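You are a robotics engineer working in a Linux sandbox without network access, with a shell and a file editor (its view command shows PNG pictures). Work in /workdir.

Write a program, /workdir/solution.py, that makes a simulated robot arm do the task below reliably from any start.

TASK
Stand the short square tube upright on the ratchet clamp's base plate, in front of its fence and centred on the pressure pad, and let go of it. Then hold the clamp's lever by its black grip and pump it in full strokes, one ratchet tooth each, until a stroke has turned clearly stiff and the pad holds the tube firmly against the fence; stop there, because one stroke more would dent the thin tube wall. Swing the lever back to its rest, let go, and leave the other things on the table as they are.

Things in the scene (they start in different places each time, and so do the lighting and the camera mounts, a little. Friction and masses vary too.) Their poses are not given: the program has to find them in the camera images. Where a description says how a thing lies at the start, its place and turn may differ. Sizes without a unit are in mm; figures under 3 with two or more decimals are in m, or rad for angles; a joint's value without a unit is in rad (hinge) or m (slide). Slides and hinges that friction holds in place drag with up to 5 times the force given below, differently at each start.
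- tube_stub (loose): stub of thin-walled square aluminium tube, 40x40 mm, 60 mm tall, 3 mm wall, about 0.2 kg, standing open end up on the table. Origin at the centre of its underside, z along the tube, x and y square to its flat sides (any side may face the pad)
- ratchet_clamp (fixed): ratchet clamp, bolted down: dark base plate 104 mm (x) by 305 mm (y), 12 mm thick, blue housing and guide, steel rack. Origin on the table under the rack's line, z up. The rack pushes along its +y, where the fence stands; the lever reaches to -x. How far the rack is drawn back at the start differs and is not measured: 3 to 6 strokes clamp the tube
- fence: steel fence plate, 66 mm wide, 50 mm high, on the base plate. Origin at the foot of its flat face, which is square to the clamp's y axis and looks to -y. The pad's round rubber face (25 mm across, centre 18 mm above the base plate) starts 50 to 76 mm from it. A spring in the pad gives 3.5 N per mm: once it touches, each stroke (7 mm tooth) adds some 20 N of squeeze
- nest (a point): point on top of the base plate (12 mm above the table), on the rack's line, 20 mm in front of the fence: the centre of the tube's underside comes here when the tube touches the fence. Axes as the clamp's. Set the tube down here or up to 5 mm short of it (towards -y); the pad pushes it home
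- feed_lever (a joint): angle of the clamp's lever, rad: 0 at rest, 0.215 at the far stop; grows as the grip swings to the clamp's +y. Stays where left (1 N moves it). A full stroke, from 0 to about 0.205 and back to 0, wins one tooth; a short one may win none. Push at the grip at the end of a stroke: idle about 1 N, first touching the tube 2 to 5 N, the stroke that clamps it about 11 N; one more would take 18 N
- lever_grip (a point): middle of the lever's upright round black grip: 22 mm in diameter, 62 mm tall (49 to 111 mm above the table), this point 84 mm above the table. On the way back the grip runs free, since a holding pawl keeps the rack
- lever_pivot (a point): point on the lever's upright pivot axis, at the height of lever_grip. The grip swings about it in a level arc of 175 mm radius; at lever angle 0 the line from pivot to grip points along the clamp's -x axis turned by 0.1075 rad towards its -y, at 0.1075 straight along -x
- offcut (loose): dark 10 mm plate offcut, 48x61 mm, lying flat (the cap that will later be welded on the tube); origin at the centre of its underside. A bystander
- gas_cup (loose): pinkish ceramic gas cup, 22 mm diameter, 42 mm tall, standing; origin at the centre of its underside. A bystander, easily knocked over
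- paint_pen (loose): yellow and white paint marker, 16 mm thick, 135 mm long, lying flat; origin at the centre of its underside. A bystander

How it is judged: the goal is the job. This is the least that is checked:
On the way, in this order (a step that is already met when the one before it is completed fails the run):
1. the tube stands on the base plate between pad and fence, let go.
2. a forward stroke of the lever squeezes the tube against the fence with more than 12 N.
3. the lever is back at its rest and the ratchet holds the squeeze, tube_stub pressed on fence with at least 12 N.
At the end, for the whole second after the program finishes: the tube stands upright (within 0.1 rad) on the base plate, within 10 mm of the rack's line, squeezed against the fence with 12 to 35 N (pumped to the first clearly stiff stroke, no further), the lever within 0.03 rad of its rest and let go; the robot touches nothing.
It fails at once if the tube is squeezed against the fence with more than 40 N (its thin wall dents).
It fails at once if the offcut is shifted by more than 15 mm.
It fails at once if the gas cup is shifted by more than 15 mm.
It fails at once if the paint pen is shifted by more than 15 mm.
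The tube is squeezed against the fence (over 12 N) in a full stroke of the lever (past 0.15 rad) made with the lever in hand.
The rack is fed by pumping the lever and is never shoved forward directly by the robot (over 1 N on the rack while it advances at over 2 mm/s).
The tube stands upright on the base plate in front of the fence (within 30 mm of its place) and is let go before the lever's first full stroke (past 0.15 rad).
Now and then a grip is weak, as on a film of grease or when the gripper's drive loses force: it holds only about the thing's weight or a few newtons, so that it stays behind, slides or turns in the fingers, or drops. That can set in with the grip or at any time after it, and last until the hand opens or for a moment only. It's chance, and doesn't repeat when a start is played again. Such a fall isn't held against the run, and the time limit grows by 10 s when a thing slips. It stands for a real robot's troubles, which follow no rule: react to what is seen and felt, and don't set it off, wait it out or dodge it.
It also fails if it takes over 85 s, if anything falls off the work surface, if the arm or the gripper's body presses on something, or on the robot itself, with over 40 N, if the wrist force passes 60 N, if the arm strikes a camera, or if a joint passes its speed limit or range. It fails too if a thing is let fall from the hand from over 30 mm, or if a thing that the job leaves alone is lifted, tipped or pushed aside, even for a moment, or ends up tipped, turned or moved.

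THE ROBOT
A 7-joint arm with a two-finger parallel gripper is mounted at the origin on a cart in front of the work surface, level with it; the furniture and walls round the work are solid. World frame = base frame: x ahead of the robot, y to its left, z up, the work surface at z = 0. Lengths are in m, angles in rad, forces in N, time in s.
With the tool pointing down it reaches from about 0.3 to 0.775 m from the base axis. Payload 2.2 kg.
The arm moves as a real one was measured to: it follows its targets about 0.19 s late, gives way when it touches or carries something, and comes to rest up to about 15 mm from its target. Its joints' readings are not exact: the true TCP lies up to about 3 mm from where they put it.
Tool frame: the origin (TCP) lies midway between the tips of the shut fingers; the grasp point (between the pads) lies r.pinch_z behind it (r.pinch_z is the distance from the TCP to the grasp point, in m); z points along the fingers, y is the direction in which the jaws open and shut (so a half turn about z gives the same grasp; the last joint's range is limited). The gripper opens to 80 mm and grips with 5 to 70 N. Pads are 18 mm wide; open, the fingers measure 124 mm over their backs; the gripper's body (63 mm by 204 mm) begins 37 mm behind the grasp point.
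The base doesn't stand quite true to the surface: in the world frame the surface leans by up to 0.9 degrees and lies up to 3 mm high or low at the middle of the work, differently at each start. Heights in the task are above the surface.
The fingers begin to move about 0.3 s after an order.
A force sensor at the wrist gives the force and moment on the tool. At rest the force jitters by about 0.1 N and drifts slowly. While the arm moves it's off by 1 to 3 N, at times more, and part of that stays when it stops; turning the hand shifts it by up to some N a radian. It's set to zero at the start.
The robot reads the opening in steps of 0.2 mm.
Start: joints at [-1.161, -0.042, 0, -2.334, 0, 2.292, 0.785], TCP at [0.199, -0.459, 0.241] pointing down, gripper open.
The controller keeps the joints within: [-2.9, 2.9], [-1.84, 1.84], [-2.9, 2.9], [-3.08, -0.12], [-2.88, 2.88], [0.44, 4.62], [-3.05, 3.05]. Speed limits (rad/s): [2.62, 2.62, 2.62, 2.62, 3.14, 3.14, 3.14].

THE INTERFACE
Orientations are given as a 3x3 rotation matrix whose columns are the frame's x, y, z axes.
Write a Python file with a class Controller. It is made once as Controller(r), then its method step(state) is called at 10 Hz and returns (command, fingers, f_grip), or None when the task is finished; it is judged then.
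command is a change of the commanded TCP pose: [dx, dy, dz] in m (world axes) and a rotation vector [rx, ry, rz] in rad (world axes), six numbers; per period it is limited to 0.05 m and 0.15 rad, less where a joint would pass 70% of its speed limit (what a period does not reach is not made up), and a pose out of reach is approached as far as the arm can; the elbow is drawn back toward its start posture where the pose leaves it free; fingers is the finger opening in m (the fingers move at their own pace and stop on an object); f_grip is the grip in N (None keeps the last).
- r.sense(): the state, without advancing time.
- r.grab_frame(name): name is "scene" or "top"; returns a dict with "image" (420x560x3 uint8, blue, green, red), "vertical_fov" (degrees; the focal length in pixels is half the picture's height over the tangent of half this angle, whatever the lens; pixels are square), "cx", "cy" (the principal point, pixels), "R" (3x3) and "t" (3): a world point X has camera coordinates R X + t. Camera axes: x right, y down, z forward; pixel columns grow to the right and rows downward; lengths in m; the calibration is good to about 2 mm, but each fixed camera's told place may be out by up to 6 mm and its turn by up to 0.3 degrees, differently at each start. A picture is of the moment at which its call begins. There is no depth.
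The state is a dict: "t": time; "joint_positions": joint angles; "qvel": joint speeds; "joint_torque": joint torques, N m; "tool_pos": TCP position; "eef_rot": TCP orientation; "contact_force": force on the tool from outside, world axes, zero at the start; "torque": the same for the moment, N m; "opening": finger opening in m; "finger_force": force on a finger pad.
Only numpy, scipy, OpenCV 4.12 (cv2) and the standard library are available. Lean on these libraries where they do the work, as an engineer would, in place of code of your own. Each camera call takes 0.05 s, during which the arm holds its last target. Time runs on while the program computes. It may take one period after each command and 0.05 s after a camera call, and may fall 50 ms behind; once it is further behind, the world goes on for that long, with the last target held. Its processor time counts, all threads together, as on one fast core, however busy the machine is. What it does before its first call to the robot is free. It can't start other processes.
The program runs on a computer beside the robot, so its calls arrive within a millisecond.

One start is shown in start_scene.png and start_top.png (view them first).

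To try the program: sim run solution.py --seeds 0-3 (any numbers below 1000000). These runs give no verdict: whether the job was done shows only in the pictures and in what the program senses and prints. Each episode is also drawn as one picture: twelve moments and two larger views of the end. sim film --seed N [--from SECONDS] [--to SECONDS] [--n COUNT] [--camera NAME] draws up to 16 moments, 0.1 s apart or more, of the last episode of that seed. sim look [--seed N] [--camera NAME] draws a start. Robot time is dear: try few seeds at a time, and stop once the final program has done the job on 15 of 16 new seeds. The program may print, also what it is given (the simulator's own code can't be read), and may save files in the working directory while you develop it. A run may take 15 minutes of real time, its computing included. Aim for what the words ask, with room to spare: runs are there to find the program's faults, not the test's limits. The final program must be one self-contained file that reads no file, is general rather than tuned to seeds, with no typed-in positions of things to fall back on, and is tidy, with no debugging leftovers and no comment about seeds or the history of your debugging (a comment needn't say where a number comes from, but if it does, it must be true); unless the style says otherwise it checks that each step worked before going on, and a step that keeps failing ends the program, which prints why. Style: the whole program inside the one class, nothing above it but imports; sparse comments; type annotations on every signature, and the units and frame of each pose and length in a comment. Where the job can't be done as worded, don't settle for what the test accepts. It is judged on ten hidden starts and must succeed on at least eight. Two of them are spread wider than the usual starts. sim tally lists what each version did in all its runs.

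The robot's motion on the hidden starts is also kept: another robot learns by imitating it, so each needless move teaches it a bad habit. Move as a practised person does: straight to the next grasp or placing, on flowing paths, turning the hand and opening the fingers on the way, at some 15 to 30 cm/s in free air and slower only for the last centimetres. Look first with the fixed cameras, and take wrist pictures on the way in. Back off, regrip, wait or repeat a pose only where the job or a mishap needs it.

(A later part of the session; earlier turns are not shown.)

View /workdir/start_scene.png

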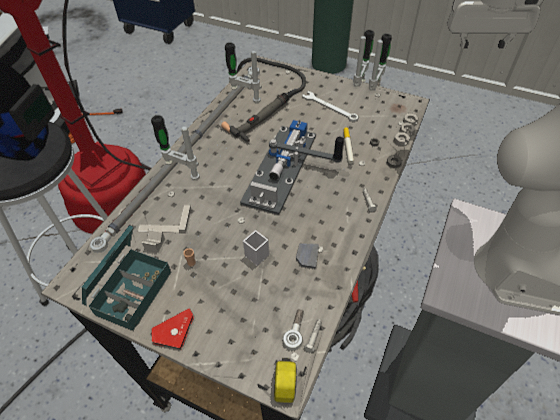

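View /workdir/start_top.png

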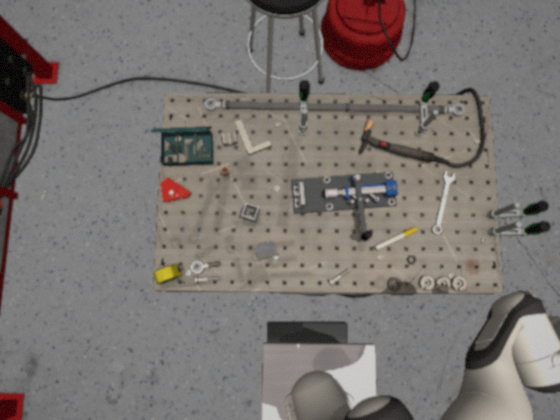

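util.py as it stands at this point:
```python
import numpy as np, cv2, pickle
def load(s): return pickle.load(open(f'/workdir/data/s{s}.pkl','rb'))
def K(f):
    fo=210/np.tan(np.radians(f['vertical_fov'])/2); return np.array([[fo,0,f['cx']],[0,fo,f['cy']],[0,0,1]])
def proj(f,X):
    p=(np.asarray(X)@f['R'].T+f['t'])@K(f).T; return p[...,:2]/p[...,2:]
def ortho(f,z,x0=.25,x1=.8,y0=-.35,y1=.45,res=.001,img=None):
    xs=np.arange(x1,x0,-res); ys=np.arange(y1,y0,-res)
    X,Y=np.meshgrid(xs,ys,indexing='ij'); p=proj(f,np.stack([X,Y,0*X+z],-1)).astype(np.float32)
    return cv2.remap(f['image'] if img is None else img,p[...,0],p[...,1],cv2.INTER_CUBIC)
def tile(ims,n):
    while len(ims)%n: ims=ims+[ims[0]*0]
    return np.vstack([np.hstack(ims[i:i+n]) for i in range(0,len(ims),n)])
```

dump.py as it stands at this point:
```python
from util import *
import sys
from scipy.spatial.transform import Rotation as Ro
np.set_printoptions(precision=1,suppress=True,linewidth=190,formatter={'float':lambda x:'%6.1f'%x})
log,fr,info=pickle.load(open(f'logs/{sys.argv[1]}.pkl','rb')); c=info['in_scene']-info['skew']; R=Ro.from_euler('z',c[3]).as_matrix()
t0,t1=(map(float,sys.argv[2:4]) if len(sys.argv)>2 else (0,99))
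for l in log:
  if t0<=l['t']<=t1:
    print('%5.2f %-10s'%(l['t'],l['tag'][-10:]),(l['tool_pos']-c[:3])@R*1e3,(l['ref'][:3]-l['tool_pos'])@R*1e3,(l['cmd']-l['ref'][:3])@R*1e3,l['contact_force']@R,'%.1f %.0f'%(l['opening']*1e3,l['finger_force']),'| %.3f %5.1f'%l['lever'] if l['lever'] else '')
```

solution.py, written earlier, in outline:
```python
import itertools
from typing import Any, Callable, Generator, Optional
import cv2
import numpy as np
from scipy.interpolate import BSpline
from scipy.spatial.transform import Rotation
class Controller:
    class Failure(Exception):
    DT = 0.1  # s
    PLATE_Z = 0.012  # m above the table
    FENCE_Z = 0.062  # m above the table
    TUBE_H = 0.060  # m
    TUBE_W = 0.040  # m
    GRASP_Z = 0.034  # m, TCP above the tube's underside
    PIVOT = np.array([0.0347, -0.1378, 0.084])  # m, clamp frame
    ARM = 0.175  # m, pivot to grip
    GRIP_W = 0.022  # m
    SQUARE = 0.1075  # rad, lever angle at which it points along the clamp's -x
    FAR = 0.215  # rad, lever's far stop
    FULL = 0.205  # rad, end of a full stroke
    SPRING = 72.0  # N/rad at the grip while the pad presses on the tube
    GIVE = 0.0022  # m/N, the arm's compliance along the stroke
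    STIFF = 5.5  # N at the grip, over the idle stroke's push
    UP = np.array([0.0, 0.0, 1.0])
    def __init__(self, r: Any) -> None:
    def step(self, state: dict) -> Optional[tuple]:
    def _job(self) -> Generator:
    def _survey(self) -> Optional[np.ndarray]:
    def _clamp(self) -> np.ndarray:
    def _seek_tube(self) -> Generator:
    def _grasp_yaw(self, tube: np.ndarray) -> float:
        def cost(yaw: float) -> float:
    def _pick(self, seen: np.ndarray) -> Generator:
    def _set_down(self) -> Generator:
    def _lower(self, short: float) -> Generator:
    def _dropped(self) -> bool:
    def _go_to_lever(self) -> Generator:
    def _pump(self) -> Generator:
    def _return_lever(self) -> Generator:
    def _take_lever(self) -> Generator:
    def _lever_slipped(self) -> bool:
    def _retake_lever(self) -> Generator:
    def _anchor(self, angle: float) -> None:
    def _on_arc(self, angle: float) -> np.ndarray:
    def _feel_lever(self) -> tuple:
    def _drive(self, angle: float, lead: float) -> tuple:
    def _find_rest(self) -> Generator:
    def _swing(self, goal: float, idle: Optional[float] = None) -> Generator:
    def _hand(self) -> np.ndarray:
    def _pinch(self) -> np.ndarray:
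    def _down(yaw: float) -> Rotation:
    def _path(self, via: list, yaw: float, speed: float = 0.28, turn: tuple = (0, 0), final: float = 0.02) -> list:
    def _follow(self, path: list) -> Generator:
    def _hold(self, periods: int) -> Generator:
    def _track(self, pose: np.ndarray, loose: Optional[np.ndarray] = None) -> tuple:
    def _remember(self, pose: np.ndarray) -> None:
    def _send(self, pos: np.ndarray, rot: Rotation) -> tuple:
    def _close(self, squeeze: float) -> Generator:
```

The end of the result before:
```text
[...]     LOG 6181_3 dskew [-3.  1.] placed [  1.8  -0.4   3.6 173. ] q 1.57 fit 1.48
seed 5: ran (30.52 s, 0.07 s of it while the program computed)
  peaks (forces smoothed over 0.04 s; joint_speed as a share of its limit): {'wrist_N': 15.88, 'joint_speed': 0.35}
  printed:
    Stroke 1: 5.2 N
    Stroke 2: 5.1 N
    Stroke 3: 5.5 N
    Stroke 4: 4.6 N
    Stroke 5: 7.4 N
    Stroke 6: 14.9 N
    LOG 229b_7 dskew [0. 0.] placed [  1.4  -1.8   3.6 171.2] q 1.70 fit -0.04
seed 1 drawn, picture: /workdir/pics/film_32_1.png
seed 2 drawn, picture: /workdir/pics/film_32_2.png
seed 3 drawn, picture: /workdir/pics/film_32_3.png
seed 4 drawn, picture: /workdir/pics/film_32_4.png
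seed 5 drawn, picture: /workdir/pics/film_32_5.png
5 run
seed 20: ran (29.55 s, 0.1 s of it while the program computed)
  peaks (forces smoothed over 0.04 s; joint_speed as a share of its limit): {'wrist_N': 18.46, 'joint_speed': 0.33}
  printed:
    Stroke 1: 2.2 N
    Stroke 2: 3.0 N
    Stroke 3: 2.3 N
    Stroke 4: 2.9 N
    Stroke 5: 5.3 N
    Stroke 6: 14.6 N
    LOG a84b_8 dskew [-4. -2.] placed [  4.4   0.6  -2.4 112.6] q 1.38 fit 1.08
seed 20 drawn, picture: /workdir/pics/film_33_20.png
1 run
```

```bash
cd /workdir; cat > prof.py <<'E'
from util import *
import sys
for n in sys.argv[1:]:
    log,fr,info=pickle.load(open(f'logs/{n}.pkl','rb'))
    A=np.array([l['lever'] for l in log if 'swing' in l['tag']]); 
    from scipy.signal import find_peaks
    pk=find_peaks(A[:,0],height=.15,distance=10)[0]; print(n,'peaks',A[pk,0].round(3),'lows',A[find_peaks(-A[:,0],height=-.05,distance=10)[0],0].round(3),'period',np.diff(pk))
    for k in pk[-2:]: print('   ',' '.join('%.3f:%.1f'%tuple(a) for a in A[k-9:k+6]))
E
cat > held.py <<'E'
from util import *
import sys
from solution import Controller
ims=[]
for n in sys.argv[1:]:
    log,fr,info=pickle.load(open(f'logs/{n}.pkl','rb')); row=[]
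    for nm,s,f in fr:
        if nm=='scene' and .036<s['opening']<.044:
            u=proj(f,s['tool_pos']+[0,0,-.015]).astype(int); row.append(cv2.resize(f['image'][u[1]-30:u[1]+30,u[0]-30:u[0]+30],None,fx=5,fy=5,interpolation=cv2.INTER_CUBIC))
    ims+=(row+[np.zeros((300,300,3),np.uint8)]*5)[:5]
cv2.imwrite('pics/a.png',np.clip(tile(ims,5)*1.4,0,255).astype(np.uint8))
E
L="0b7f_4 b068_6 9b63_5 6181_3 229b_7 a84b_8"; python3 prof.py $L; python3 held.py $L; python3 dump.py 0b7f_4 3.5 14
```

View /workdir/pics/a.png

```text
0b7f_4 peaks [0.217 0.221 0.222 0.222 0.214 0.215] lows [ 0.  0. -0. -0.  0.] period [21 21 21 21 21]
    0.002:2.4 0.027:2.9 0.070:2.5 0.105:3.4 0.133:3.7 0.158:3.3 0.184:4.5 0.200:5.4 0.208:6.3 0.214:5.7 0.210:1.0 0.196:0.0 0.176:-1.4 0.153:-2.9 0.125:-2.9
    0.002:2.0 0.028:2.2 0.070:3.3 0.101:4.7 0.121:6.8 0.142:9.0 0.165:11.2 0.189:12.2 0.207:14.8 0.215:14.1 0.210:8.1 0.181:6.3 0.148:0.3 0.136:-2.3 0.119:-3.3
b068_6 peaks [0.217 0.217 0.217 0.217 0.214 0.214] lows [-0.    -0.001 -0.    -0.     0.   ] period [21 21 20 21 22]
    0.031:3.9 0.076:3.0 0.109:4.0 0.132:4.3 0.153:4.1 0.177:4.1 0.194:5.4 0.201:7.3 0.207:7.9 0.214:7.0 0.213:1.5 0.202:-0.3 0.179:-1.5 0.155:-2.9 0.128:-4.2
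    0.026:2.7 0.068:3.7 0.096:5.4 0.113:8.2 0.134:9.8 0.159:12.0 0.182:13.6 0.199:15.4 0.210:16.7 0.214:15.8 0.213:10.1 0.193:7.1 0.154:1.3 0.133:-2.8 0.119:-3.6
9b63_5 peaks [0.215 0.216 0.216 0.216 0.21 ] lows [0. 0. 0. 0.] period [21 20 23 22]
    0.043:3.4 0.074:3.4 0.104:3.9 0.135:4.3 0.164:2.7 0.189:4.6 0.199:6.4 0.203:7.1 0.210:7.4 0.216:9.5 0.214:0.8 0.192:-1.1 0.158:-3.6 0.131:-3.9 0.103:-3.3
    0.014:3.2 0.045:3.7 0.075:3.9 0.101:7.0 0.124:8.8 0.148:10.6 0.174:11.6 0.194:14.3 0.204:15.0 0.210:15.2 0.208:8.2 0.183:4.8 0.142:-1.9 0.119:-3.2 0.099:-2.8
6181_3 peaks [0.219 0.215 0.211 0.218] lows [-0. -0. -0. -0.] period [20 21 22]
    0.018:1.3 0.047:3.1 0.073:2.2 0.100:3.8 0.128:2.8 0.156:4.0 0.183:4.8 0.198:5.8 0.207:6.2 0.211:6.2 0.209:3.4 0.191:0.1 0.157:-0.5 0.128:-1.6 0.100:-1.5
    0.046:2.7 0.073:3.3 0.095:6.2 0.118:7.4 0.144:8.9 0.169:11.4 0.189:12.5 0.203:14.2 0.212:15.8 0.218:16.3 0.216:11.7 0.195:8.2 0.147:0.9 0.118:-0.7 0.095:-1.1
229b_7 peaks [0.212 0.213 0.218 0.214 0.21  0.209] lows [ 0. -0.  0. -0.  0.  0.] period [21 21 22 21 21]
    0.016:5.3 0.052:6.1 0.087:5.5 0.121:4.5 0.149:5.5 0.171:5.8 0.187:6.8 0.199:7.4 0.206:8.2 0.210:8.0 0.209:0.9 0.195:-2.7 0.167:-3.4 0.140:-4.4 0.110:-4.2
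    0.015:4.4 0.049:5.9 0.082:6.7 0.109:8.3 0.133:10.3 0.154:11.5 0.175:13.3 0.194:14.9 0.204:15.9 0.209:15.8 0.208:8.4 0.189:5.6 0.148:-2.9 0.124:-4.6 0.104:-4.4
a84b_8 peaks [0.21  0.212 0.214 0.214 0.211 0.213] lows [-0.     0.     0.    -0.     0.001  0.   ] period [21 21 21 22 22]
    0.039:1.4 0.066:2.3 0.093:3.1 0.123:2.7 0.153:1.6 0.180:4.1 0.194:4.7 0.200:5.8 0.206:6.5 0.211:5.6 0.207:1.1 0.178:-1.1 0.139:-1.4 0.109:-1.0 0.084:-1.4
    0.038:2.1 0.066:3.0 0.090:4.6 0.113:6.6 0.137:8.4 0.162:10.5 0.185:12.0 0.199:14.6 0.208:14.9 0.213:13.4 0.209:9.5 0.181:7.1 0.137:-1.5 0.107:-1.1 0.081:-1.5
 3.52 pick       [-133.6   96.3  187.9] [  18.3   72.0  -19.8] [   9.1    8.5   -4.8] [  -4.4    6.4   -0.5] 80.0 0 
 3.62 pick       [-127.4  122.9  182.7] [  16.7   66.9  -23.4] [   9.1    8.8   -5.4] [  -1.7    5.2   -1.7] 80.0 0 
 3.73 pick       [-121.5  149.4  176.0] [  14.7   58.4  -27.0] [   9.1    8.5   -5.8] [  -1.0    6.5   -1.1] 80.0 0 
 3.83 pick       [-116.6  174.9  167.8] [  12.7   46.4  -31.1] [   9.0    7.6   -6.0] [  -2.2    5.8   -0.5] 80.0 0 
 3.92 pick       [-112.1  196.8  157.8] [   9.8   32.0  -35.1] [   8.6    6.7   -6.0] [  -3.9    6.3   -1.3] 80.0 0 
 4.03 pick       [-108.0  213.4  145.9] [   6.0   16.6  -39.1] [   7.7    4.5   -5.9] [  -4.2    6.8   -0.2] 80.0 0 
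 4.12 pick       [-105.1  224.2  132.1] [   3.1    5.8  -43.2] [   7.4    3.3   -5.5] [  -2.7    5.9    0.5] 80.0 0 
 4.22 pick       [-104.1  228.6  116.7] [   2.0    1.4  -43.2] [   7.7    3.7   -5.2] [  -2.3    5.7   -0.6] 80.0 0 
 4.33 pick       [-103.2  229.0  100.4] [   1.1    1.0  -39.8] [   7.6    4.4   -5.0] [  -2.6    5.8    0.2] 80.0 0 
 4.42 pick       [-102.4  227.7   83.7] [   0.4    2.2  -33.5] [   7.5    5.2   -4.6] [  -2.8    4.3    0.8] 80.0 0 
 4.53 pick       [-102.1  226.9   68.2] [   0.1    3.1  -26.0] [   7.3    5.9   -4.0] [  -1.1    5.8   -0.1] 80.0 0 
 4.62 pick       [-102.1  226.9   55.2] [   0.1    3.0  -18.3] [   7.4    6.2   -3.3] [  -1.6    5.1   -0.0] 80.0 0 
 4.72 pick       [-102.2  227.7   45.2] [   0.2    2.3  -11.2] [   7.4    6.2   -2.1] [  -2.4    5.4    0.0] 80.0 0 
 4.83 pick/close [-102.0  228.6   38.2] [  -0.0    1.4   -4.2] [   7.3    6.1    0.5] [  -2.4    6.0   -0.5] 80.0 0 
 4.92 pick/close [-101.5  229.3   34.1] [  -0.5    0.7   -0.1] [   7.1    5.9    0.6] [  -3.0    5.6   -0.6] 80.0 0 
 5.03 pick/close [-100.8  229.5   33.0] [  -1.2    0.5    1.0] [   6.7    5.9    0.4] [  -3.0    5.2   -0.0] 80.0 0 
 5.12 pick/close [ -99.7  229.7   33.4] [  -2.4    0.2    0.6] [   6.0    5.8    0.1] [  -2.5    5.5    0.6] 80.0 0 
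 5.22 pick/close [ -99.0  230.0   33.6] [  -3.0    0.0    0.4] [   5.5    5.7    0.1] [  -2.5    5.9    0.4] 73.9 0 
 5.33 pick/close [ -99.0  230.1   33.4] [  -3.0   -0.1    0.6] [   5.1    5.7    0.3] [  -2.9    5.7    0.6] 64.3 0 
 5.42 pick/close [ -99.2  230.4   33.1] [  -2.9   -0.4    0.9] [   4.8    5.5    0.4] [  -2.7    5.5    0.0] 54.4 0 
 5.53 pick/close [ -99.4  230.8   32.9] [  -2.6   -0.8    1.1] [   4.6    5.3    0.7] [  -3.7    4.4    0.0] 44.4 0 
 5.62 set_down   [ -99.6  231.1   32.8] [  -2.5   -1.1    7.4] [   4.3    5.0    3.8] [  -3.4    5.1    2.5] 39.9 40 
 5.72 set_down   [ -99.5  231.1   32.8] [  -2.5   -1.1   18.3] [   4.0    4.9    4.3] [  -3.1    5.3    0.9] 39.9 40 
 5.83 set_down   [ -99.5  231.2   33.0] [  -2.5   -1.2   33.8] [   3.7    4.7    5.9] [  -3.0    5.2   -2.5] 39.9 40 
 5.92 set_down   [ -98.7  232.1   35.5] [  -3.3   -2.2   49.4] [   3.0    4.1    8.7] [  -3.7    6.0   -4.2] 39.9 40 
 6.03 set_down   [ -95.9  234.3   43.7] [  -5.9   -4.9   56.9] [   1.6    2.3   11.6] [  -2.5    5.4   -3.9] 39.9 40 
 6.12 set_down   [ -93.2  235.8   58.7] [  -6.3  -11.8   54.9] [   1.2   -1.4   13.5] [  -2.4    6.4   -3.8] 39.9 40 
 6.22 set_down   [ -91.4  235.8   78.8] [  -3.0  -23.6   45.5] [   0.2   -2.7   13.3] [  -2.7    7.4   -2.3] 39.9 40 
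 6.33 set_down   [ -90.3  232.9  100.0] [   3.7  -38.4   32.0] [  -0.8   -3.6   11.5] [  -3.5    6.4   -3.0] 39.9 40 
 6.42 set_down   [ -88.6  225.0  118.0] [  10.3  -49.7   18.4] [  -1.3   -4.3    9.0] [  -1.7    7.6   -1.2] 39.9 40 
 6.53 set_down   [ -85.3  211.5  130.2] [  15.3  -55.8    8.2] [  -1.2   -4.9    6.6] [  -2.7    6.2   -1.4] 39.9 40 
 6.62 set_down   [ -79.5  192.8  136.4] [  18.1  -56.7    2.8] [  -1.2   -4.8    5.2] [  -2.4    6.4   -2.0] 39.9 40 
 6.72 set_down   [ -71.9  170.5  137.7] [  19.0  -54.1    1.2] [  -1.4   -3.8    5.1] [  -3.2    4.5   -1.3] 39.9 40 
 6.83 set_down   [ -63.6  147.5  136.2] [  19.2  -50.7    1.8] [  -1.8   -2.3    5.8] [  -3.0    6.0   -3.8] 39.9 40 
 6.92 set_down   [ -55.7  125.6  134.6] [  19.7  -48.5    1.8] [  -2.0   -1.0    6.6] [  -3.6    6.2   -2.9] 39.9 40 
 7.03 set_down   [ -48.1  105.9  134.0] [  20.5  -48.0   -0.0] [  -2.0   -0.4    6.6] [  -2.6    5.4   -2.4] 39.9 40 
 7.12 set_down   [ -41.4   87.4  133.9] [  21.3  -46.9   -3.1] [  -1.4   -0.4    6.3] [  -2.8    7.1   -1.4] 39.9 40 
 7.22 set_down   [ -35.3   69.2  133.9] [  21.7  -43.5   -6.9] [  -0.4   -0.5    5.6] [  -2.6    5.1   -3.8] 39.9 40 
 7.33 set_down   [ -29.9   50.8  133.7] [  21.6  -37.5  -11.6] [   0.9   -0.1    4.5] [  -2.8    4.9   -1.9] 39.9 40 
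 7.47 set_down   [ -23.6   25.9  131.4] [  19.4  -22.2  -15.0] [   2.9    1.2    3.0] [  -2.1    4.7   -1.1] 39.9 40 
 7.58 set_down   [ -20.2   15.0  128.3] [  18.7  -17.6  -18.5] [   4.2    1.7    2.2] [  -2.7    5.3   -2.1] 39.9 40 
 7.72 set_down   [ -14.4    3.7  121.1] [  14.2   -9.1  -17.6] [   4.1    2.6    2.1] [  -1.8    5.0   -2.0] 39.9 40 
 7.83 set_down   [ -10.8   -0.9  115.3] [  10.8   -5.1  -16.5] [   3.8    4.0    2.3] [  -2.7    6.6   -1.2] 39.9 40 
 7.97 down/lower [  -7.1   -5.0  105.6] [   7.1   -1.0  -11.9] [   3.8    4.3    3.1] [  -1.5    5.4   -2.2] 39.9 40 
 8.07 down/lower [  -6.1   -5.6  100.3] [   6.1   -0.4  -11.5] [   4.3    4.0    3.4] [  -2.7    6.2   -2.1] 39.9 40 
 8.18 down/lower [  -5.7   -5.5   96.0] [   5.7   -0.5  -12.3] [   4.9    3.8    3.6] [  -2.1    5.9   -2.2] 39.9 40 
 8.28 down/lower [  -5.5   -5.5   92.3] [   5.5   -0.5  -13.5] [   5.5    4.0    3.3] [  -2.9    6.0   -2.4] 39.9 40 
 8.38 down/lower [  -5.1   -5.5   88.4] [   5.1    1.5  -14.6] [   6.0    5.7    2.8] [  -2.6    5.8   -1.4] 39.9 40 
 8.47 down/lower [  -4.7   -5.4   83.9] [   4.7    3.4  -15.2] [   6.4    5.7    2.4] [  -2.1    6.0   -2.8] 39.9 40 
 8.57 down/lower [  -4.2   -5.2   78.9] [   4.2    5.2  -15.2] [   6.8    5.7    2.2] [  -2.0    5.6   -2.7] 39.9 40 
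 8.68 down/lower [  -3.7   -4.3   73.5] [   3.7    6.3  -14.8] [   7.0    5.7    2.1] [  -2.6    5.4   -2.9] 39.9 40 
 8.78 down/lower [  -3.2   -3.2   68.1] [   3.2    7.2  -14.3] [   7.2    5.7    2.2] [  -2.1    3.1   -2.2] 39.9 40 
 8.88 down/lower [  -2.8   -3.2   62.9] [   2.8    7.2  -11.7] [   7.4    4.0    2.9] [  -2.5    2.5   -1.6] 39.9 40 
 8.97 down/lower [  -2.3   -3.1   58.2] [   2.3    7.1   -9.4] [   7.5    4.0    2.8] [  -2.9    2.1   -2.2] 39.9 40 
 9.07 down/lower [  -2.0   -3.0   54.2] [   2.0    7.0   -7.9] [   7.7    4.0    2.8] [  -2.4    1.5   -2.0] 39.9 40 
 9.18 down/lower [  -1.7   -3.0   51.3] [   1.7    7.0   -7.5] [   7.8    4.0    2.7] [  -1.9    1.3   -1.4] 39.9 40 
 9.28 down/lower [  -1.5   -3.0   49.1] [   1.5    7.0   -7.9] [   7.9    4.0    2.4] [  -2.4    1.9   -1.6] 39.9 40 
 9.38 down/lower [  -1.3   -3.0   47.1] [   1.3    7.0   -8.3] [   8.0    4.0    2.0] [  -2.7    0.9   -1.4] 39.9 40 
 9.47 down/lower [  -1.2   -3.0   44.9] [   1.2    7.0   -8.6] [   8.1    4.0    1.7] [  -2.3    1.3   -1.5] 39.9 40 
 9.57 down/lower [  -0.8   -2.9   43.5] [   0.8    6.9   -9.8] [   8.0    4.0    0.9] [  -3.3    2.7    2.2] 39.9 40 
 9.68 own/let_go [  -0.8   -2.9   43.5] [   0.0    0.0    0.0] [   3.9    2.0    2.0] [  -3.6    2.5    3.5] 39.9 40 
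 9.78 own/let_go [  -0.7   -2.9   43.5] [  -0.0    0.0    0.0] [   3.9    2.0    2.0] [  -4.3    2.7    4.7] 39.9 40 
 9.88 own/let_go [  -0.5   -3.3   43.6] [  -0.3    0.4   -0.1] [   3.7    2.2    2.0] [  -3.3    5.7    2.5] 39.9 40 
 9.97 own/let_go [  -0.1   -3.3   43.7] [  -0.7    0.4   -0.2] [   3.5    2.2    1.9] [  -2.9    5.6   -0.6] 39.9 40 
10.07 own/let_go [   0.4   -3.3   44.0] [  -1.2    0.3   -0.4] [   3.2    2.2    1.8] [  -2.0    5.6    0.1] 45.9 0 
10.18 o_to_lever [   0.7   -3.2   44.1] [  -1.5    0.3    5.6] [   2.9    2.3    4.6] [  -2.2    5.8    0.4] 55.6 0 
10.28 o_to_lever [   0.7   -3.2   44.1] [  -1.5    0.3   16.8] [   2.8    2.3    4.9] [  -2.1    5.7   -0.0] 62.7 0 
10.38 o_to_lever [   0.9   -3.2   44.6] [  -1.7    0.2   32.4] [   2.5    2.3    6.2] [  -2.1    5.7   -0.4] 63.8 0 
10.47 o_to_lever [   2.8   -2.8   48.7] [  -3.6   -0.1   48.6] [   1.4    2.2    8.0] [  -1.9    5.6   -1.1] 64.1 0 
10.57 o_to_lever [   6.2   -2.2   58.5] [  -7.6   -1.3   57.9] [  -1.3    1.3   10.0] [  -2.2    5.9   -1.8] 64.1 0 
10.68 o_to_lever [   8.1   -1.8   74.7] [ -14.1   -6.2   57.8] [  -5.3   -1.0   11.3] [  -3.0    5.1   -1.0] 64.1 0 
10.78 o_to_lever [   8.8   -1.5   96.4] [ -23.3  -14.9   48.7] [  -7.3   -1.8   10.9] [  -2.8    7.5   -0.2] 64.1 0 
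10.88 o_to_lever [   7.0   -3.7  119.5] [ -32.3  -23.2   34.3] [  -8.9   -2.2    9.1] [  -1.9    6.6    1.0] 64.1 0 
10.97 o_to_lever [   1.0  -10.9  139.0] [ -38.1  -27.4   20.7] [ -10.1   -1.7    6.9] [  -0.3    6.0    2.3] 64.1 0 
11.07 o_to_lever [  -8.7  -21.8  152.4] [ -40.5  -28.4   11.3] [ -10.9   -0.6    5.3] [  -2.6    6.3    2.8] 64.1 0 
11.18 o_to_lever [ -21.2  -33.9  159.5] [ -40.3  -28.3    6.8] [ -11.2    0.4    4.6] [  -1.5    5.6    1.2] 64.1 0 
11.28 o_to_lever [ -35.8  -45.9  162.4] [ -38.2  -28.5    5.5] [ -10.8    1.0    4.6] [  -0.1    6.8    0.4] 64.1 0 
11.38 o_to_lever [ -50.6  -57.5  163.7] [ -35.8  -29.1    4.9] [ -10.1    1.4    4.9] [   0.5    6.1    0.7] 64.1 0 
11.47 o_to_lever [ -64.7  -68.9  165.1] [ -34.2  -29.8    3.5] [  -9.6    1.5    4.6] [   0.7    4.7   -1.4] 64.1 0 
11.57 o_to_lever [ -77.4  -80.1  166.7] [ -33.9  -30.8    0.7] [  -9.5    1.4    3.4] [  -0.0    5.1   -0.0] 64.1 0 
11.68 o_to_lever [ -89.8  -90.9  167.7] [ -33.5  -31.7   -3.6] [  -9.6    1.0    2.1] [   0.1    3.9   -0.6] 64.1 0 
11.78 o_to_lever [-102.5 -101.7  167.2] [ -30.5  -30.4   -9.3] [  -9.5    0.5    1.7] [   1.1    4.8    0.2] 64.1 0 
11.88 o_to_lever [-115.5 -113.0  164.8] [ -23.4  -24.7  -16.1] [  -8.9    0.3    1.8] [   0.1    4.6    1.4] 64.1 0 
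12.07 o_to_lever [-137.1 -131.7  156.2] [  -3.2   -7.4  -19.8] [  -5.2    2.2    1.8] [   1.7    3.6   -1.2] 64.1 0 
12.18 o_to_lever [-142.1 -135.3  152.5] [   1.8   -3.8  -30.7] [  -3.0    3.2    1.0] [   0.9    3.9    0.4] 64.1 0 
12.28 o_to_lever [-145.7 -137.4  147.2] [   5.4   -1.7  -37.9] [  -1.7    3.2   -0.6] [   1.2    3.8    0.3] 64.1 0 
12.38 o_to_lever [-147.2 -138.3  139.2] [   6.9   -0.9  -39.9] [  -0.7    3.0   -2.6] [   0.9    2.8    0.3] 64.1 0 
12.47 o_to_lever [-147.3 -138.1  127.5] [   7.0   -1.0  -35.7] [   0.1    2.8   -4.0] [   0.8    3.6    0.4] 64.1 0 
12.57 o_to_lever [-147.5 -137.5  113.4] [   7.2   -1.6  -26.7] [   1.0    2.3   -3.8] [   1.9    3.9    0.9] 64.1 0 
12.68 o_to_lever [-148.6 -137.0   99.7] [   8.3   -2.1  -15.7] [   2.4    1.9   -1.8] [   1.5    4.0    1.1] 64.1 0 
12.78 ever/close [-148.8 -137.0   89.2] [   8.5   -2.1   -5.2] [   3.5    1.7    1.9] [   0.9    3.3   -0.1] 64.1 0 
12.88 ever/close [-147.7 -137.5   83.4] [   7.4   -1.7    0.6] [   4.0    1.6    2.8] [   1.8    3.6   -0.8] 64.1 0 
12.97 ever/close [-145.6 -138.1   82.3] [   5.3   -1.0    1.7] [   3.9    1.7    2.7] [   2.0    3.4   -0.2] 64.1 0 
13.07 ever/close [-143.0 -138.7   83.8] [   2.7   -0.4    0.2] [   3.3    1.9    2.0] [   1.5    4.0    0.2] 64.1 0 
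13.18 ever/close [-141.3 -138.9   84.7] [   1.1   -0.2   -0.7] [   2.8    2.0    1.6] [   1.5    3.6    0.2] 57.8 0 
13.28 ever/close [-141.2 -139.8   84.7] [   0.9    0.7   -0.7] [   2.9    2.4    1.5] [  -0.3    1.6    0.8] 48.4 1 
13.38 ever/close [-141.4 -141.9   84.7] [   1.1    2.8   -0.7] [   3.1    3.4    1.4] [  -0.4    1.5    0.8] 38.3 1 
13.47 ever/close [-141.5 -143.1   84.7] [   1.2    4.0   -0.7] [   3.3    4.3    1.3] [  -0.9    1.0    0.8] 28.4 1 
13.57 /find_rest [-141.5 -142.8   84.6] [   0.0   -3.2   -0.0] [   4.0   -0.0    1.3] [  -2.5    1.2    3.1] 21.5 30 | 0.100   0.9
13.68 /find_rest [-141.5 -142.4   84.6] [   0.1   -6.8    0.0] [   3.2   -0.1    2.4] [  -3.9    2.3    5.8] 21.5 30 | 0.102  -0.6
13.78 /find_rest [-141.5 -143.0   84.6] [   0.2   -6.9    0.0] [   2.8   -2.4    3.1] [  -1.8    4.5    4.1] 21.5 30 | 0.099  -2.9
13.88 /find_rest [-141.6 -145.5   84.6] [   0.5   -6.9    0.0] [   3.3   -3.0    3.0] [   2.6    4.5   -0.3] 21.5 30 | 0.085  -2.5
13.97 /find_rest [-141.6 -148.4   84.6] [   0.6   -6.9   -0.0] [   4.3   -3.1    2.1] [   4.4    5.3   -3.7] 21.5 30 | 0.068  -2.5
```

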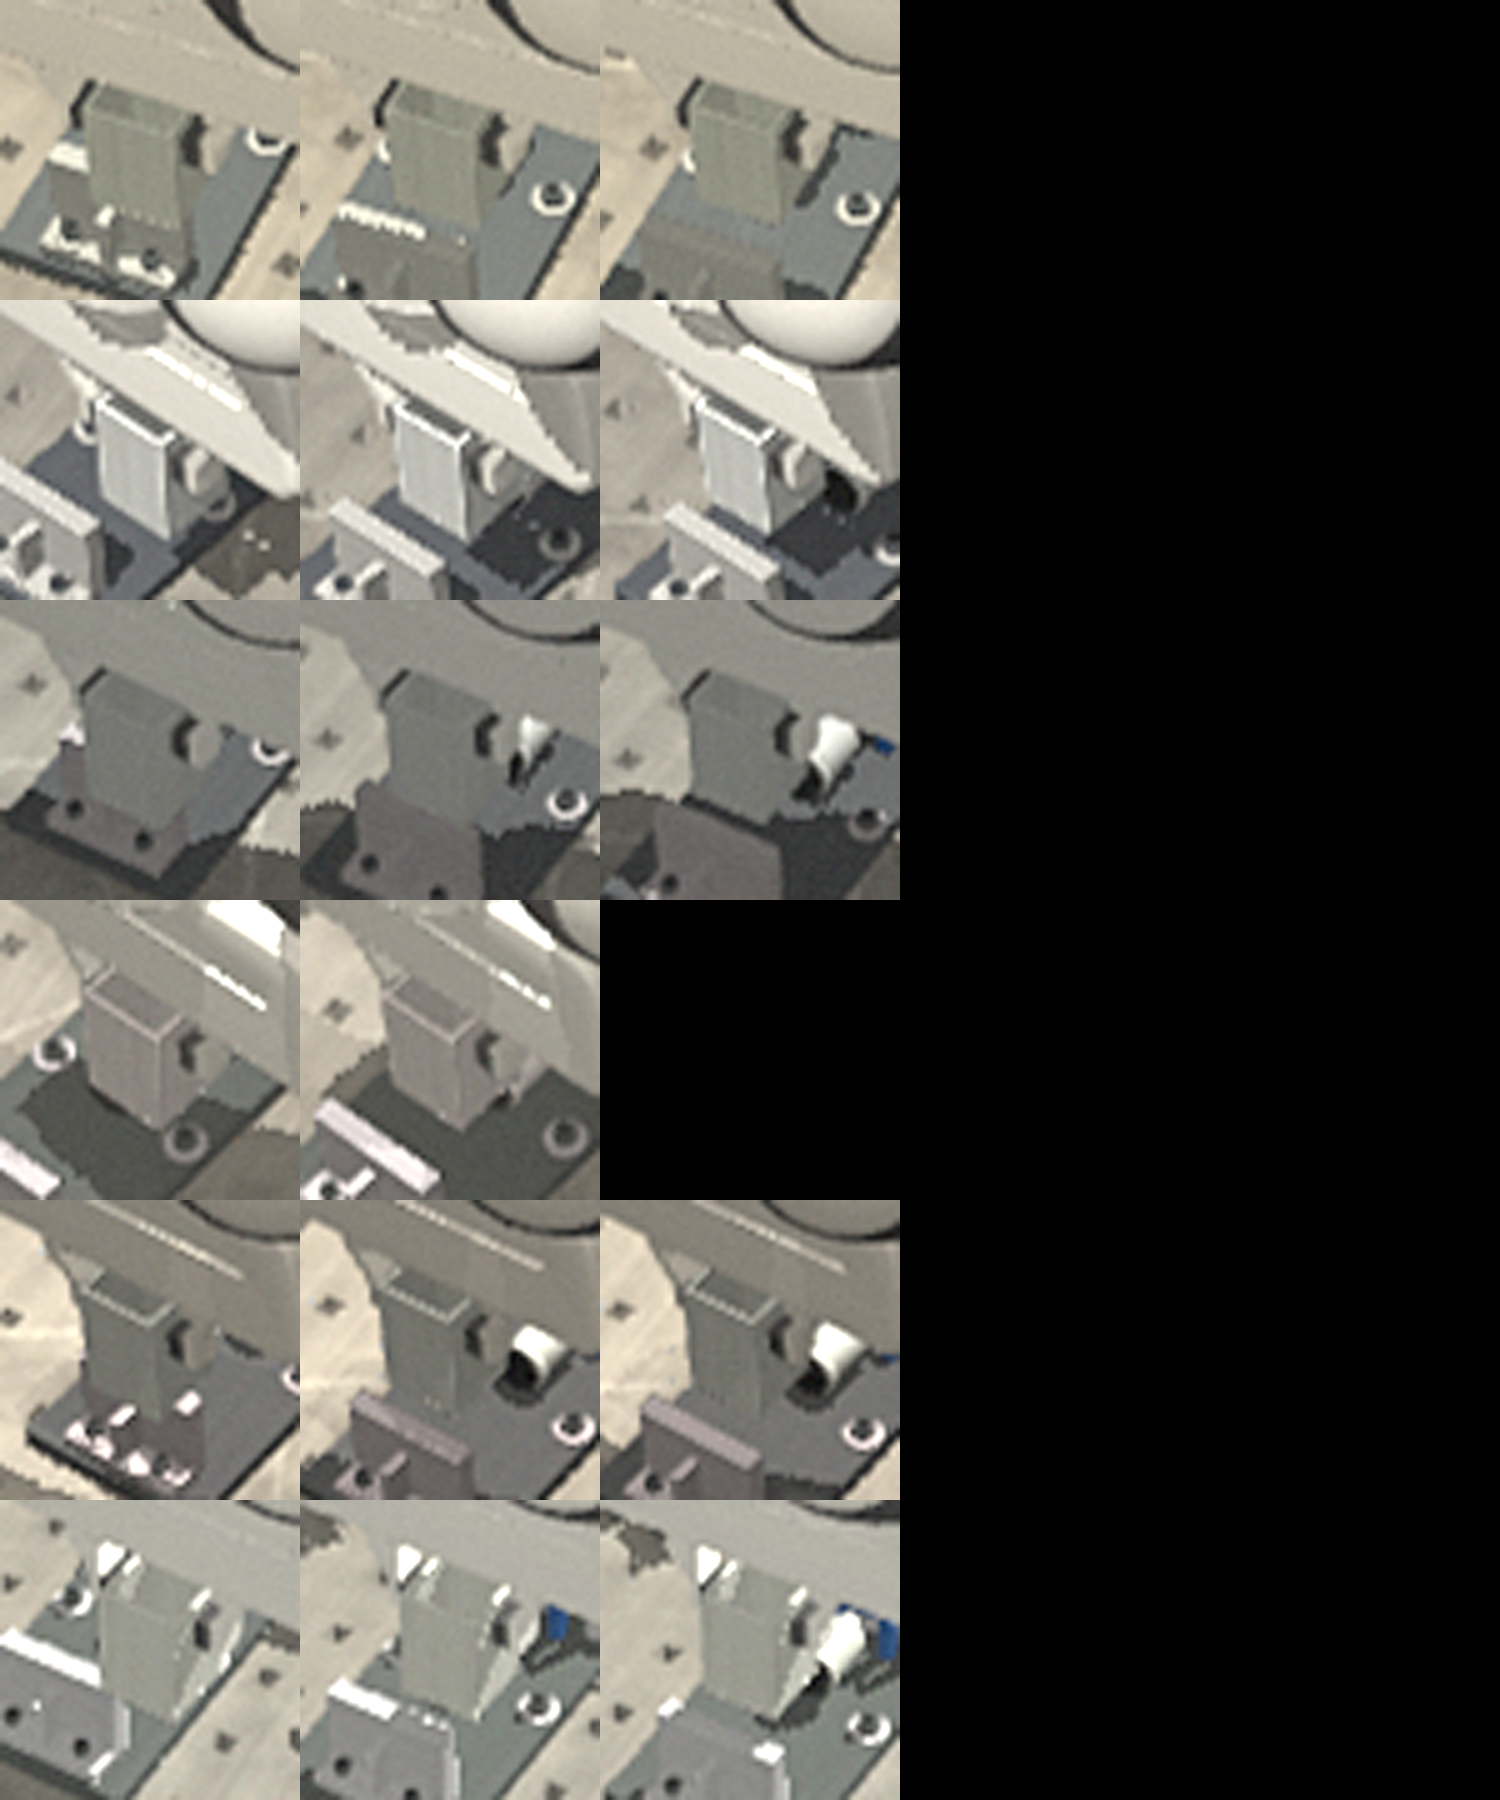

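```bash
cd /workdir; cat > t4.py <<'E'
from util import *
from solution import Controller
from scipy.spatial.transform import Rotation as Ro
np.set_printoptions(precision=1,suppress=True,linewidth=170)
C=Controller.__new__(Controller); ims=[];avg=[];avg2=[]
for n in "016e_2 0b7f_4 b068_6 9b63_5 6181_3 229b_7 a84b_8".split():
    log,fr,info=pickle.load(open(f'logs/{n}.pkl','rb'))
    c=info['in_scene']-info['skew']
    cl=[l for l in log if l['tag'].endswith('ever/close')]; rest=[l for l in log if 'swing' in l['tag']][0]
    print(n,'lever',info['lever'],'rest',C._local(rest['tool_pos'],c)*1e3,'close y',C._local(cl[4]['tool_pos'],c)[1]*1e3,[(round(l['opening']*1e3),round(float(l['finger_force']),1)) for l in cl[4:]])
    for k,key in((0,'in_top'),(1,'in_scene')):
        f=fr[k][2]; u=proj(f,C._place(C._grip_at(.05),info[key])).astype(int); im=cv2.resize(f['image'][u[1]-20:u[1]+20,u[0]-20:u[0]+20],None,fx=6,fy=6,interpolation=cv2.INTER_CUBIC)
        for a in(0,.05,.1,.15):
          for dz in(.027,-.035):
            q=proj(f,C._place(C._grip_at(a)+[0,0,dz],info[key])); cv2.circle(im,tuple(((q-u+20.5)*6).astype(int).tolist()),2,(0,0,255) if a==0 else (0,255,0),-1)
        ims.append(im)
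    rel=[l for l in log if l['tag'].endswith('own/let_go')][0]
    off=C._place(np.r_[info['placed'][:2],0],info['in_scene'])-rel['tool_pos']; off[2]=0; print('  true skew',off*1e3,'used',info['skew']*1e3,'prior',(info['in_scene']-info['in_top'])[:2]*500)
    nm,s,f=[x for x in fr if x[0]=='scene' and .036<x[1]['opening']<.044][-1]
    a,z=np.meshgrid(np.arange(-.04,.04,.0003),np.arange(.04,-.04,-.0003)); R=s['eef_rot']
    for L,P in((avg,np.stack([a,0*a-.021,-z],-1)),(avg2,np.stack([0*a+.009,a,-z],-1))):
        uv=proj(f,P@R.T+s['tool_pos']+off).astype(np.float32); L.append(cv2.remap(f['image'],uv[...,0],uv[...,1],cv2.INTER_CUBIC))
for L in(avg,avg2):
    m=np.mean(L,0).astype(np.uint8)
    for k in range(-3,4):
        for j in range(-3,4): cv2.circle(m,(int(133.3+k*33.3),int(133.3+j*33.3)),1,(0,0,255) if k==0 or j==0 else (0,255,0),-1)
    L.append(m)
cv2.imwrite('pics/a.png',tile(ims[::2]+ims[1::2],7)); cv2.imwrite('pics/b.png',tile(avg+avg2,4))
E
python3 t4.py
```

View /workdir/pics/a.png

View /workdir/pics/b.png

```text
016e_2 lever 0.075 rest [-139.7 -158.7   82.9] close y -145.26896619218718 [(58, 0.0), (48, 0.0), (38, 0.0), (28, 0.0)]
  true skew [-6.   0.6  0. ] used [-5.6 -0.8  0.   0. ] prior [-5.6  0.2]
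0b7f_4 lever 0.1 rest [-140.4 -164.7   84.6] close y -138.93689514083223 [(58, 0.0), (48, 1.2), (38, 1.1), (28, 1.1)]
  true skew [1.7 1.5 0. ] used [ 2.7 -0.7  0.   0. ] prior [ 2.7 -0.7]
b068_6 lever 0.10250000000000001 rest [-140.2 -165.9   84.3] close y -138.69143099910636 [(58, 0.0), (48, 0.0), (38, 1.5), (28, 2.2)]
  true skew [-6.3  7.   0. ] used [-8.3  5.8  0.   0. ] prior [-5.3  5.8]
9b63_5 lever 0.0475 rest [-140.1 -156.1   84.7] close y -147.33257017872108 [(58, 0.0), (48, 0.0), (38, 0.0), (28, 0.2)]
  true skew [2.6 1.4 0. ] used [1.1 2.9 0.  0. ] prior [1.1 2.9]
6181_3 lever 0.0625 rest [-140.7 -154.9   84.7] close y -146.10440614803179 [(58, 0.0), (48, 0.0), (38, 0.0), (28, 0.0)]
  true skew [ 0.3 -0.5  0. ] used [-0.7 -0.3  0.   0. ] prior [ 2.3 -1.3]
229b_7 lever 0.1 rest [-140.3 -159.1   84.4] close y -139.09795547383516 [(58, 0.0), (48, 0.0), (38, 0.0), (28, 1.7)]
  true skew [ 4.5 -3.1  0. ] used [3.2 0.8 0.  0. ] prior [3.2 0.8]
a84b_8 lever 0.065 rest [-139.9 -150.9   84.5] close y -144.79454014990225 [(58, 0.0), (48, 0.0), (38, 0.0), (28, 0.0)]
  true skew [ 0.  -5.6  0. ] used [-3.6 -3.5  0.   0. ] prior [ 0.4 -1.5]
```

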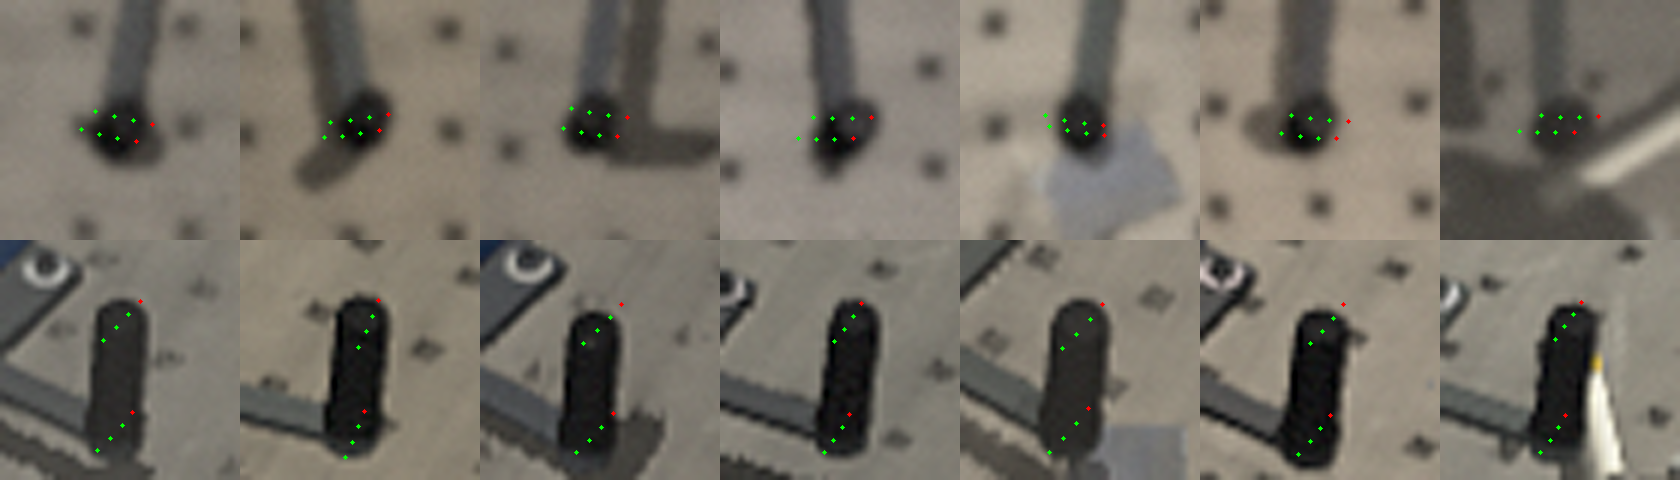

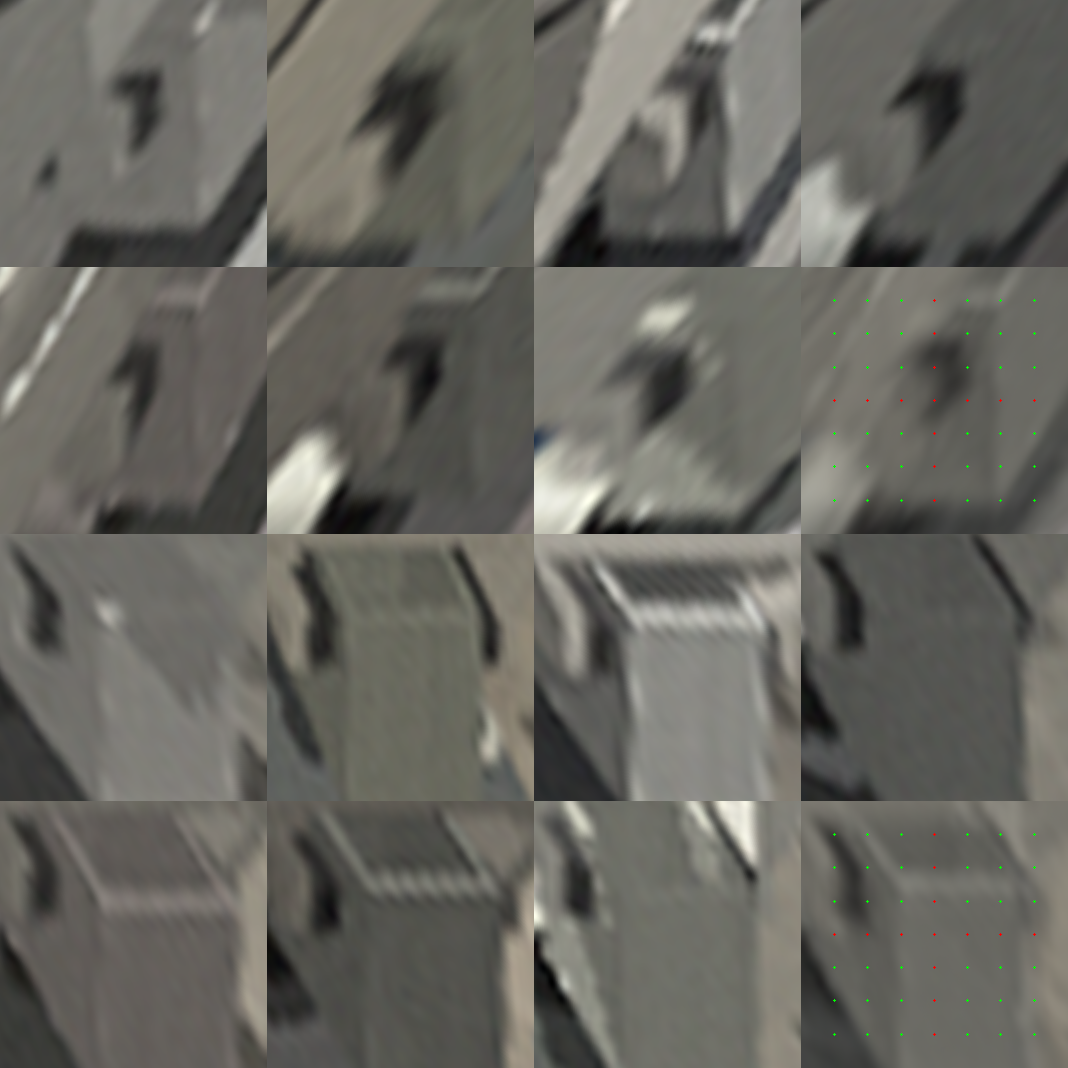

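```bash
cd /workdir; cat > t5.py <<'E'
from util import *
import sys,glob
from solution import Controller
np.set_printoptions(precision=1,suppress=True,linewidth=170,formatter={'float':lambda x:'%5.1f'%x})
C=Controller.__new__(Controller); C.tube_probes=C._tube_model()
def view(f):
    b,g,r=cv2.split(np.log(cv2.GaussianBlur(f["image"].astype(np.float32),(0,0),.6)+8)); P=K(f)@np.c_[f['R'],f['t']]
    return dict(img=cv2.merge([(b+g+r)/3,b-r]),P=P,eye=-f['R'].T@f['t']),dict(img=cv2.merge([g-(b+r)/2,g]),P=P)
G=C._grid((.014,.014,0,0),(14,14,0,0)); maps=[];E=[]
for n in sys.argv[1:]:
    log,fr,info=pickle.load(open(f'logs/{n}.pkl','rb'))
    rel=[l for l in log if l['tag'].endswith('own/let_go')][0]
    off=C._place(np.r_[info['placed'][:2],0],info['in_scene'])-rel['tool_pos']; prior=np.r_[(info['in_scene']-info['in_top'])[:3]/2,0]
    S=[]
    for nm,s,f in fr:
        if nm=='scene' and .036<s['opening']<.044:
            V,W=view(f); C.s=s; poses=C._hand()+np.r_[info['hang']*s['eef_rot'][:,2],0]+prior+G
            v=np.concatenate([C._sample(V,C.tube_probes,poses),C._sample(W,C.tube_probes,poses)[...,:1]],-1)
            _,seen=C._tube_edges(V,poses)
            sc=np.float32([.2,.08,.05]); d=(v[...,0,:]-v[...,1,:])/sc; nrm=np.linalg.norm(d,axis=-1,keepdims=True)
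            u=d*np.tanh(nrm)/(nrm+1e-6); e=np.linalg.norm(u.mean(3),axis=-1)
            inner=v[:,:,2:,:,0,:].reshape(len(G),4,-1,3)/sc
            rough=np.tanh(np.linalg.norm(inner-np.median(inner,2,keepdims=True),axis=-1)).mean(2)
            front=seen[:,:]*(seen==seen.max(1,keepdims=True))
            edge=(seen*e[:,:,2:].sum(2)).sum(1); e2=(seen*np.tanh(nrm[...,0]).mean(3)[:,:,2:].sum(2)).sum(1)
            S.append([edge,e2,(seen*rough).sum(1),(seen*u.mean(3)[:,:,:2,0].sum(2)).sum(1)])
    S=np.mean(S,0); pen=(np.linalg.norm(G,axis=1)/.014)**2*.4
    vs=[S[0],S[1],S[0]-2*S[2],S[1]-2*S[2],S[1]-2*S[2]+.5*S[3],S[1]-3*S[2]]
    errs=[(prior+G[(v-pen).argmax()])[:2]-off[:2] for v in vs]; errs=[C._local(np.r_[e,0],info['in_scene']*[0,0,0,1])[:2] for e in errs+[prior[:2]-off[:2]]];E.append(errs)
    print(n,*[e*1e3 for e in errs],np.array([v.max() for v in vs]))
    maps+=[cv2.applyColorMap(cv2.resize(np.clip((v.reshape(29,29)-v.max()+1.5)*170,0,255).astype(np.uint8),(145,145)),2) for v in vs]
print('mean',np.mean(E,0).ravel()*1e3);print('rms',np.sqrt(np.mean(np.square(E),0)).ravel()*1e3)
cv2.imwrite('pics/a.png',tile(maps,12))
E
python3 t5.py 016e_2 0b7f_4 b068_6 9b63_5 6181_3 229b_7 a84b_8
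```

```text
016e_2 [  1.0  -2.2] [  0.7  -1.2] [  2.4  -3.9] [  2.2  -2.9] [  2.2  -2.9] [  2.2  -2.9] [  0.5  -0.3] [  3.6   4.0   2.8   3.2   3.4   2.8]
0b7f_4 [ -0.2  -2.2] [ -0.2  -2.2] [ -0.2  -2.2] [ -0.2  -2.2] [ -0.2  -2.2] [ -0.2  -2.2] [  0.8  -2.3] [  2.8   3.6   1.5   2.4   2.7   1.8]
b068_6 [ -1.4  -2.6] [ -1.4  -2.6] [ -0.2  -3.3] [ -0.2  -3.3] [ -0.4  -2.3] [ -0.2  -3.3] [  1.3  -0.9] [  4.6   5.1   3.4   3.8   4.8   3.2]
9b63_5 [ -1.6   1.4] [ -1.6   1.4] [ -0.5  -0.5] [ -0.5  -0.5] [ -1.5  -0.6] [ -0.5  -0.5] [ -1.6   1.4] [  2.3   2.8   1.2   1.7   1.9   1.2]
6181_3 [ -0.7  -2.0] [ -0.9  -1.0] [  0.5  -2.7] [  0.3  -1.7] [  0.3  -1.7] [  0.5  -2.7] [  2.1  -0.3] [  2.8   3.6   1.9   2.6   3.4   2.1]
229b_7 [  0.7  -0.0] [  0.7  -0.0] [  1.8  -0.9] [  1.8  -0.9] [  1.8  -0.9] [  1.8  -0.9] [ -1.9   3.6] [  2.7   3.4   1.6   2.3   3.3   1.8]
a84b_8 [ -1.9   4.0] [ -2.9   3.9] [ -2.8   2.9] [ -2.9   3.9] [ -2.9   3.9] [ -2.8   2.9] [  0.1   4.1] [  2.4   3.3   1.4   2.4   2.8   1.9]
mean [ -0.6  -0.5  -0.8  -0.2   0.1  -1.5   0.1  -1.1  -0.1  -1.0   0.1  -1.4   0.2   0.8]
rms [  1.2   2.3   1.4   2.1   1.6   2.6   1.6   2.5   1.6   2.3   1.5   2.4   1.4   2.3]
```

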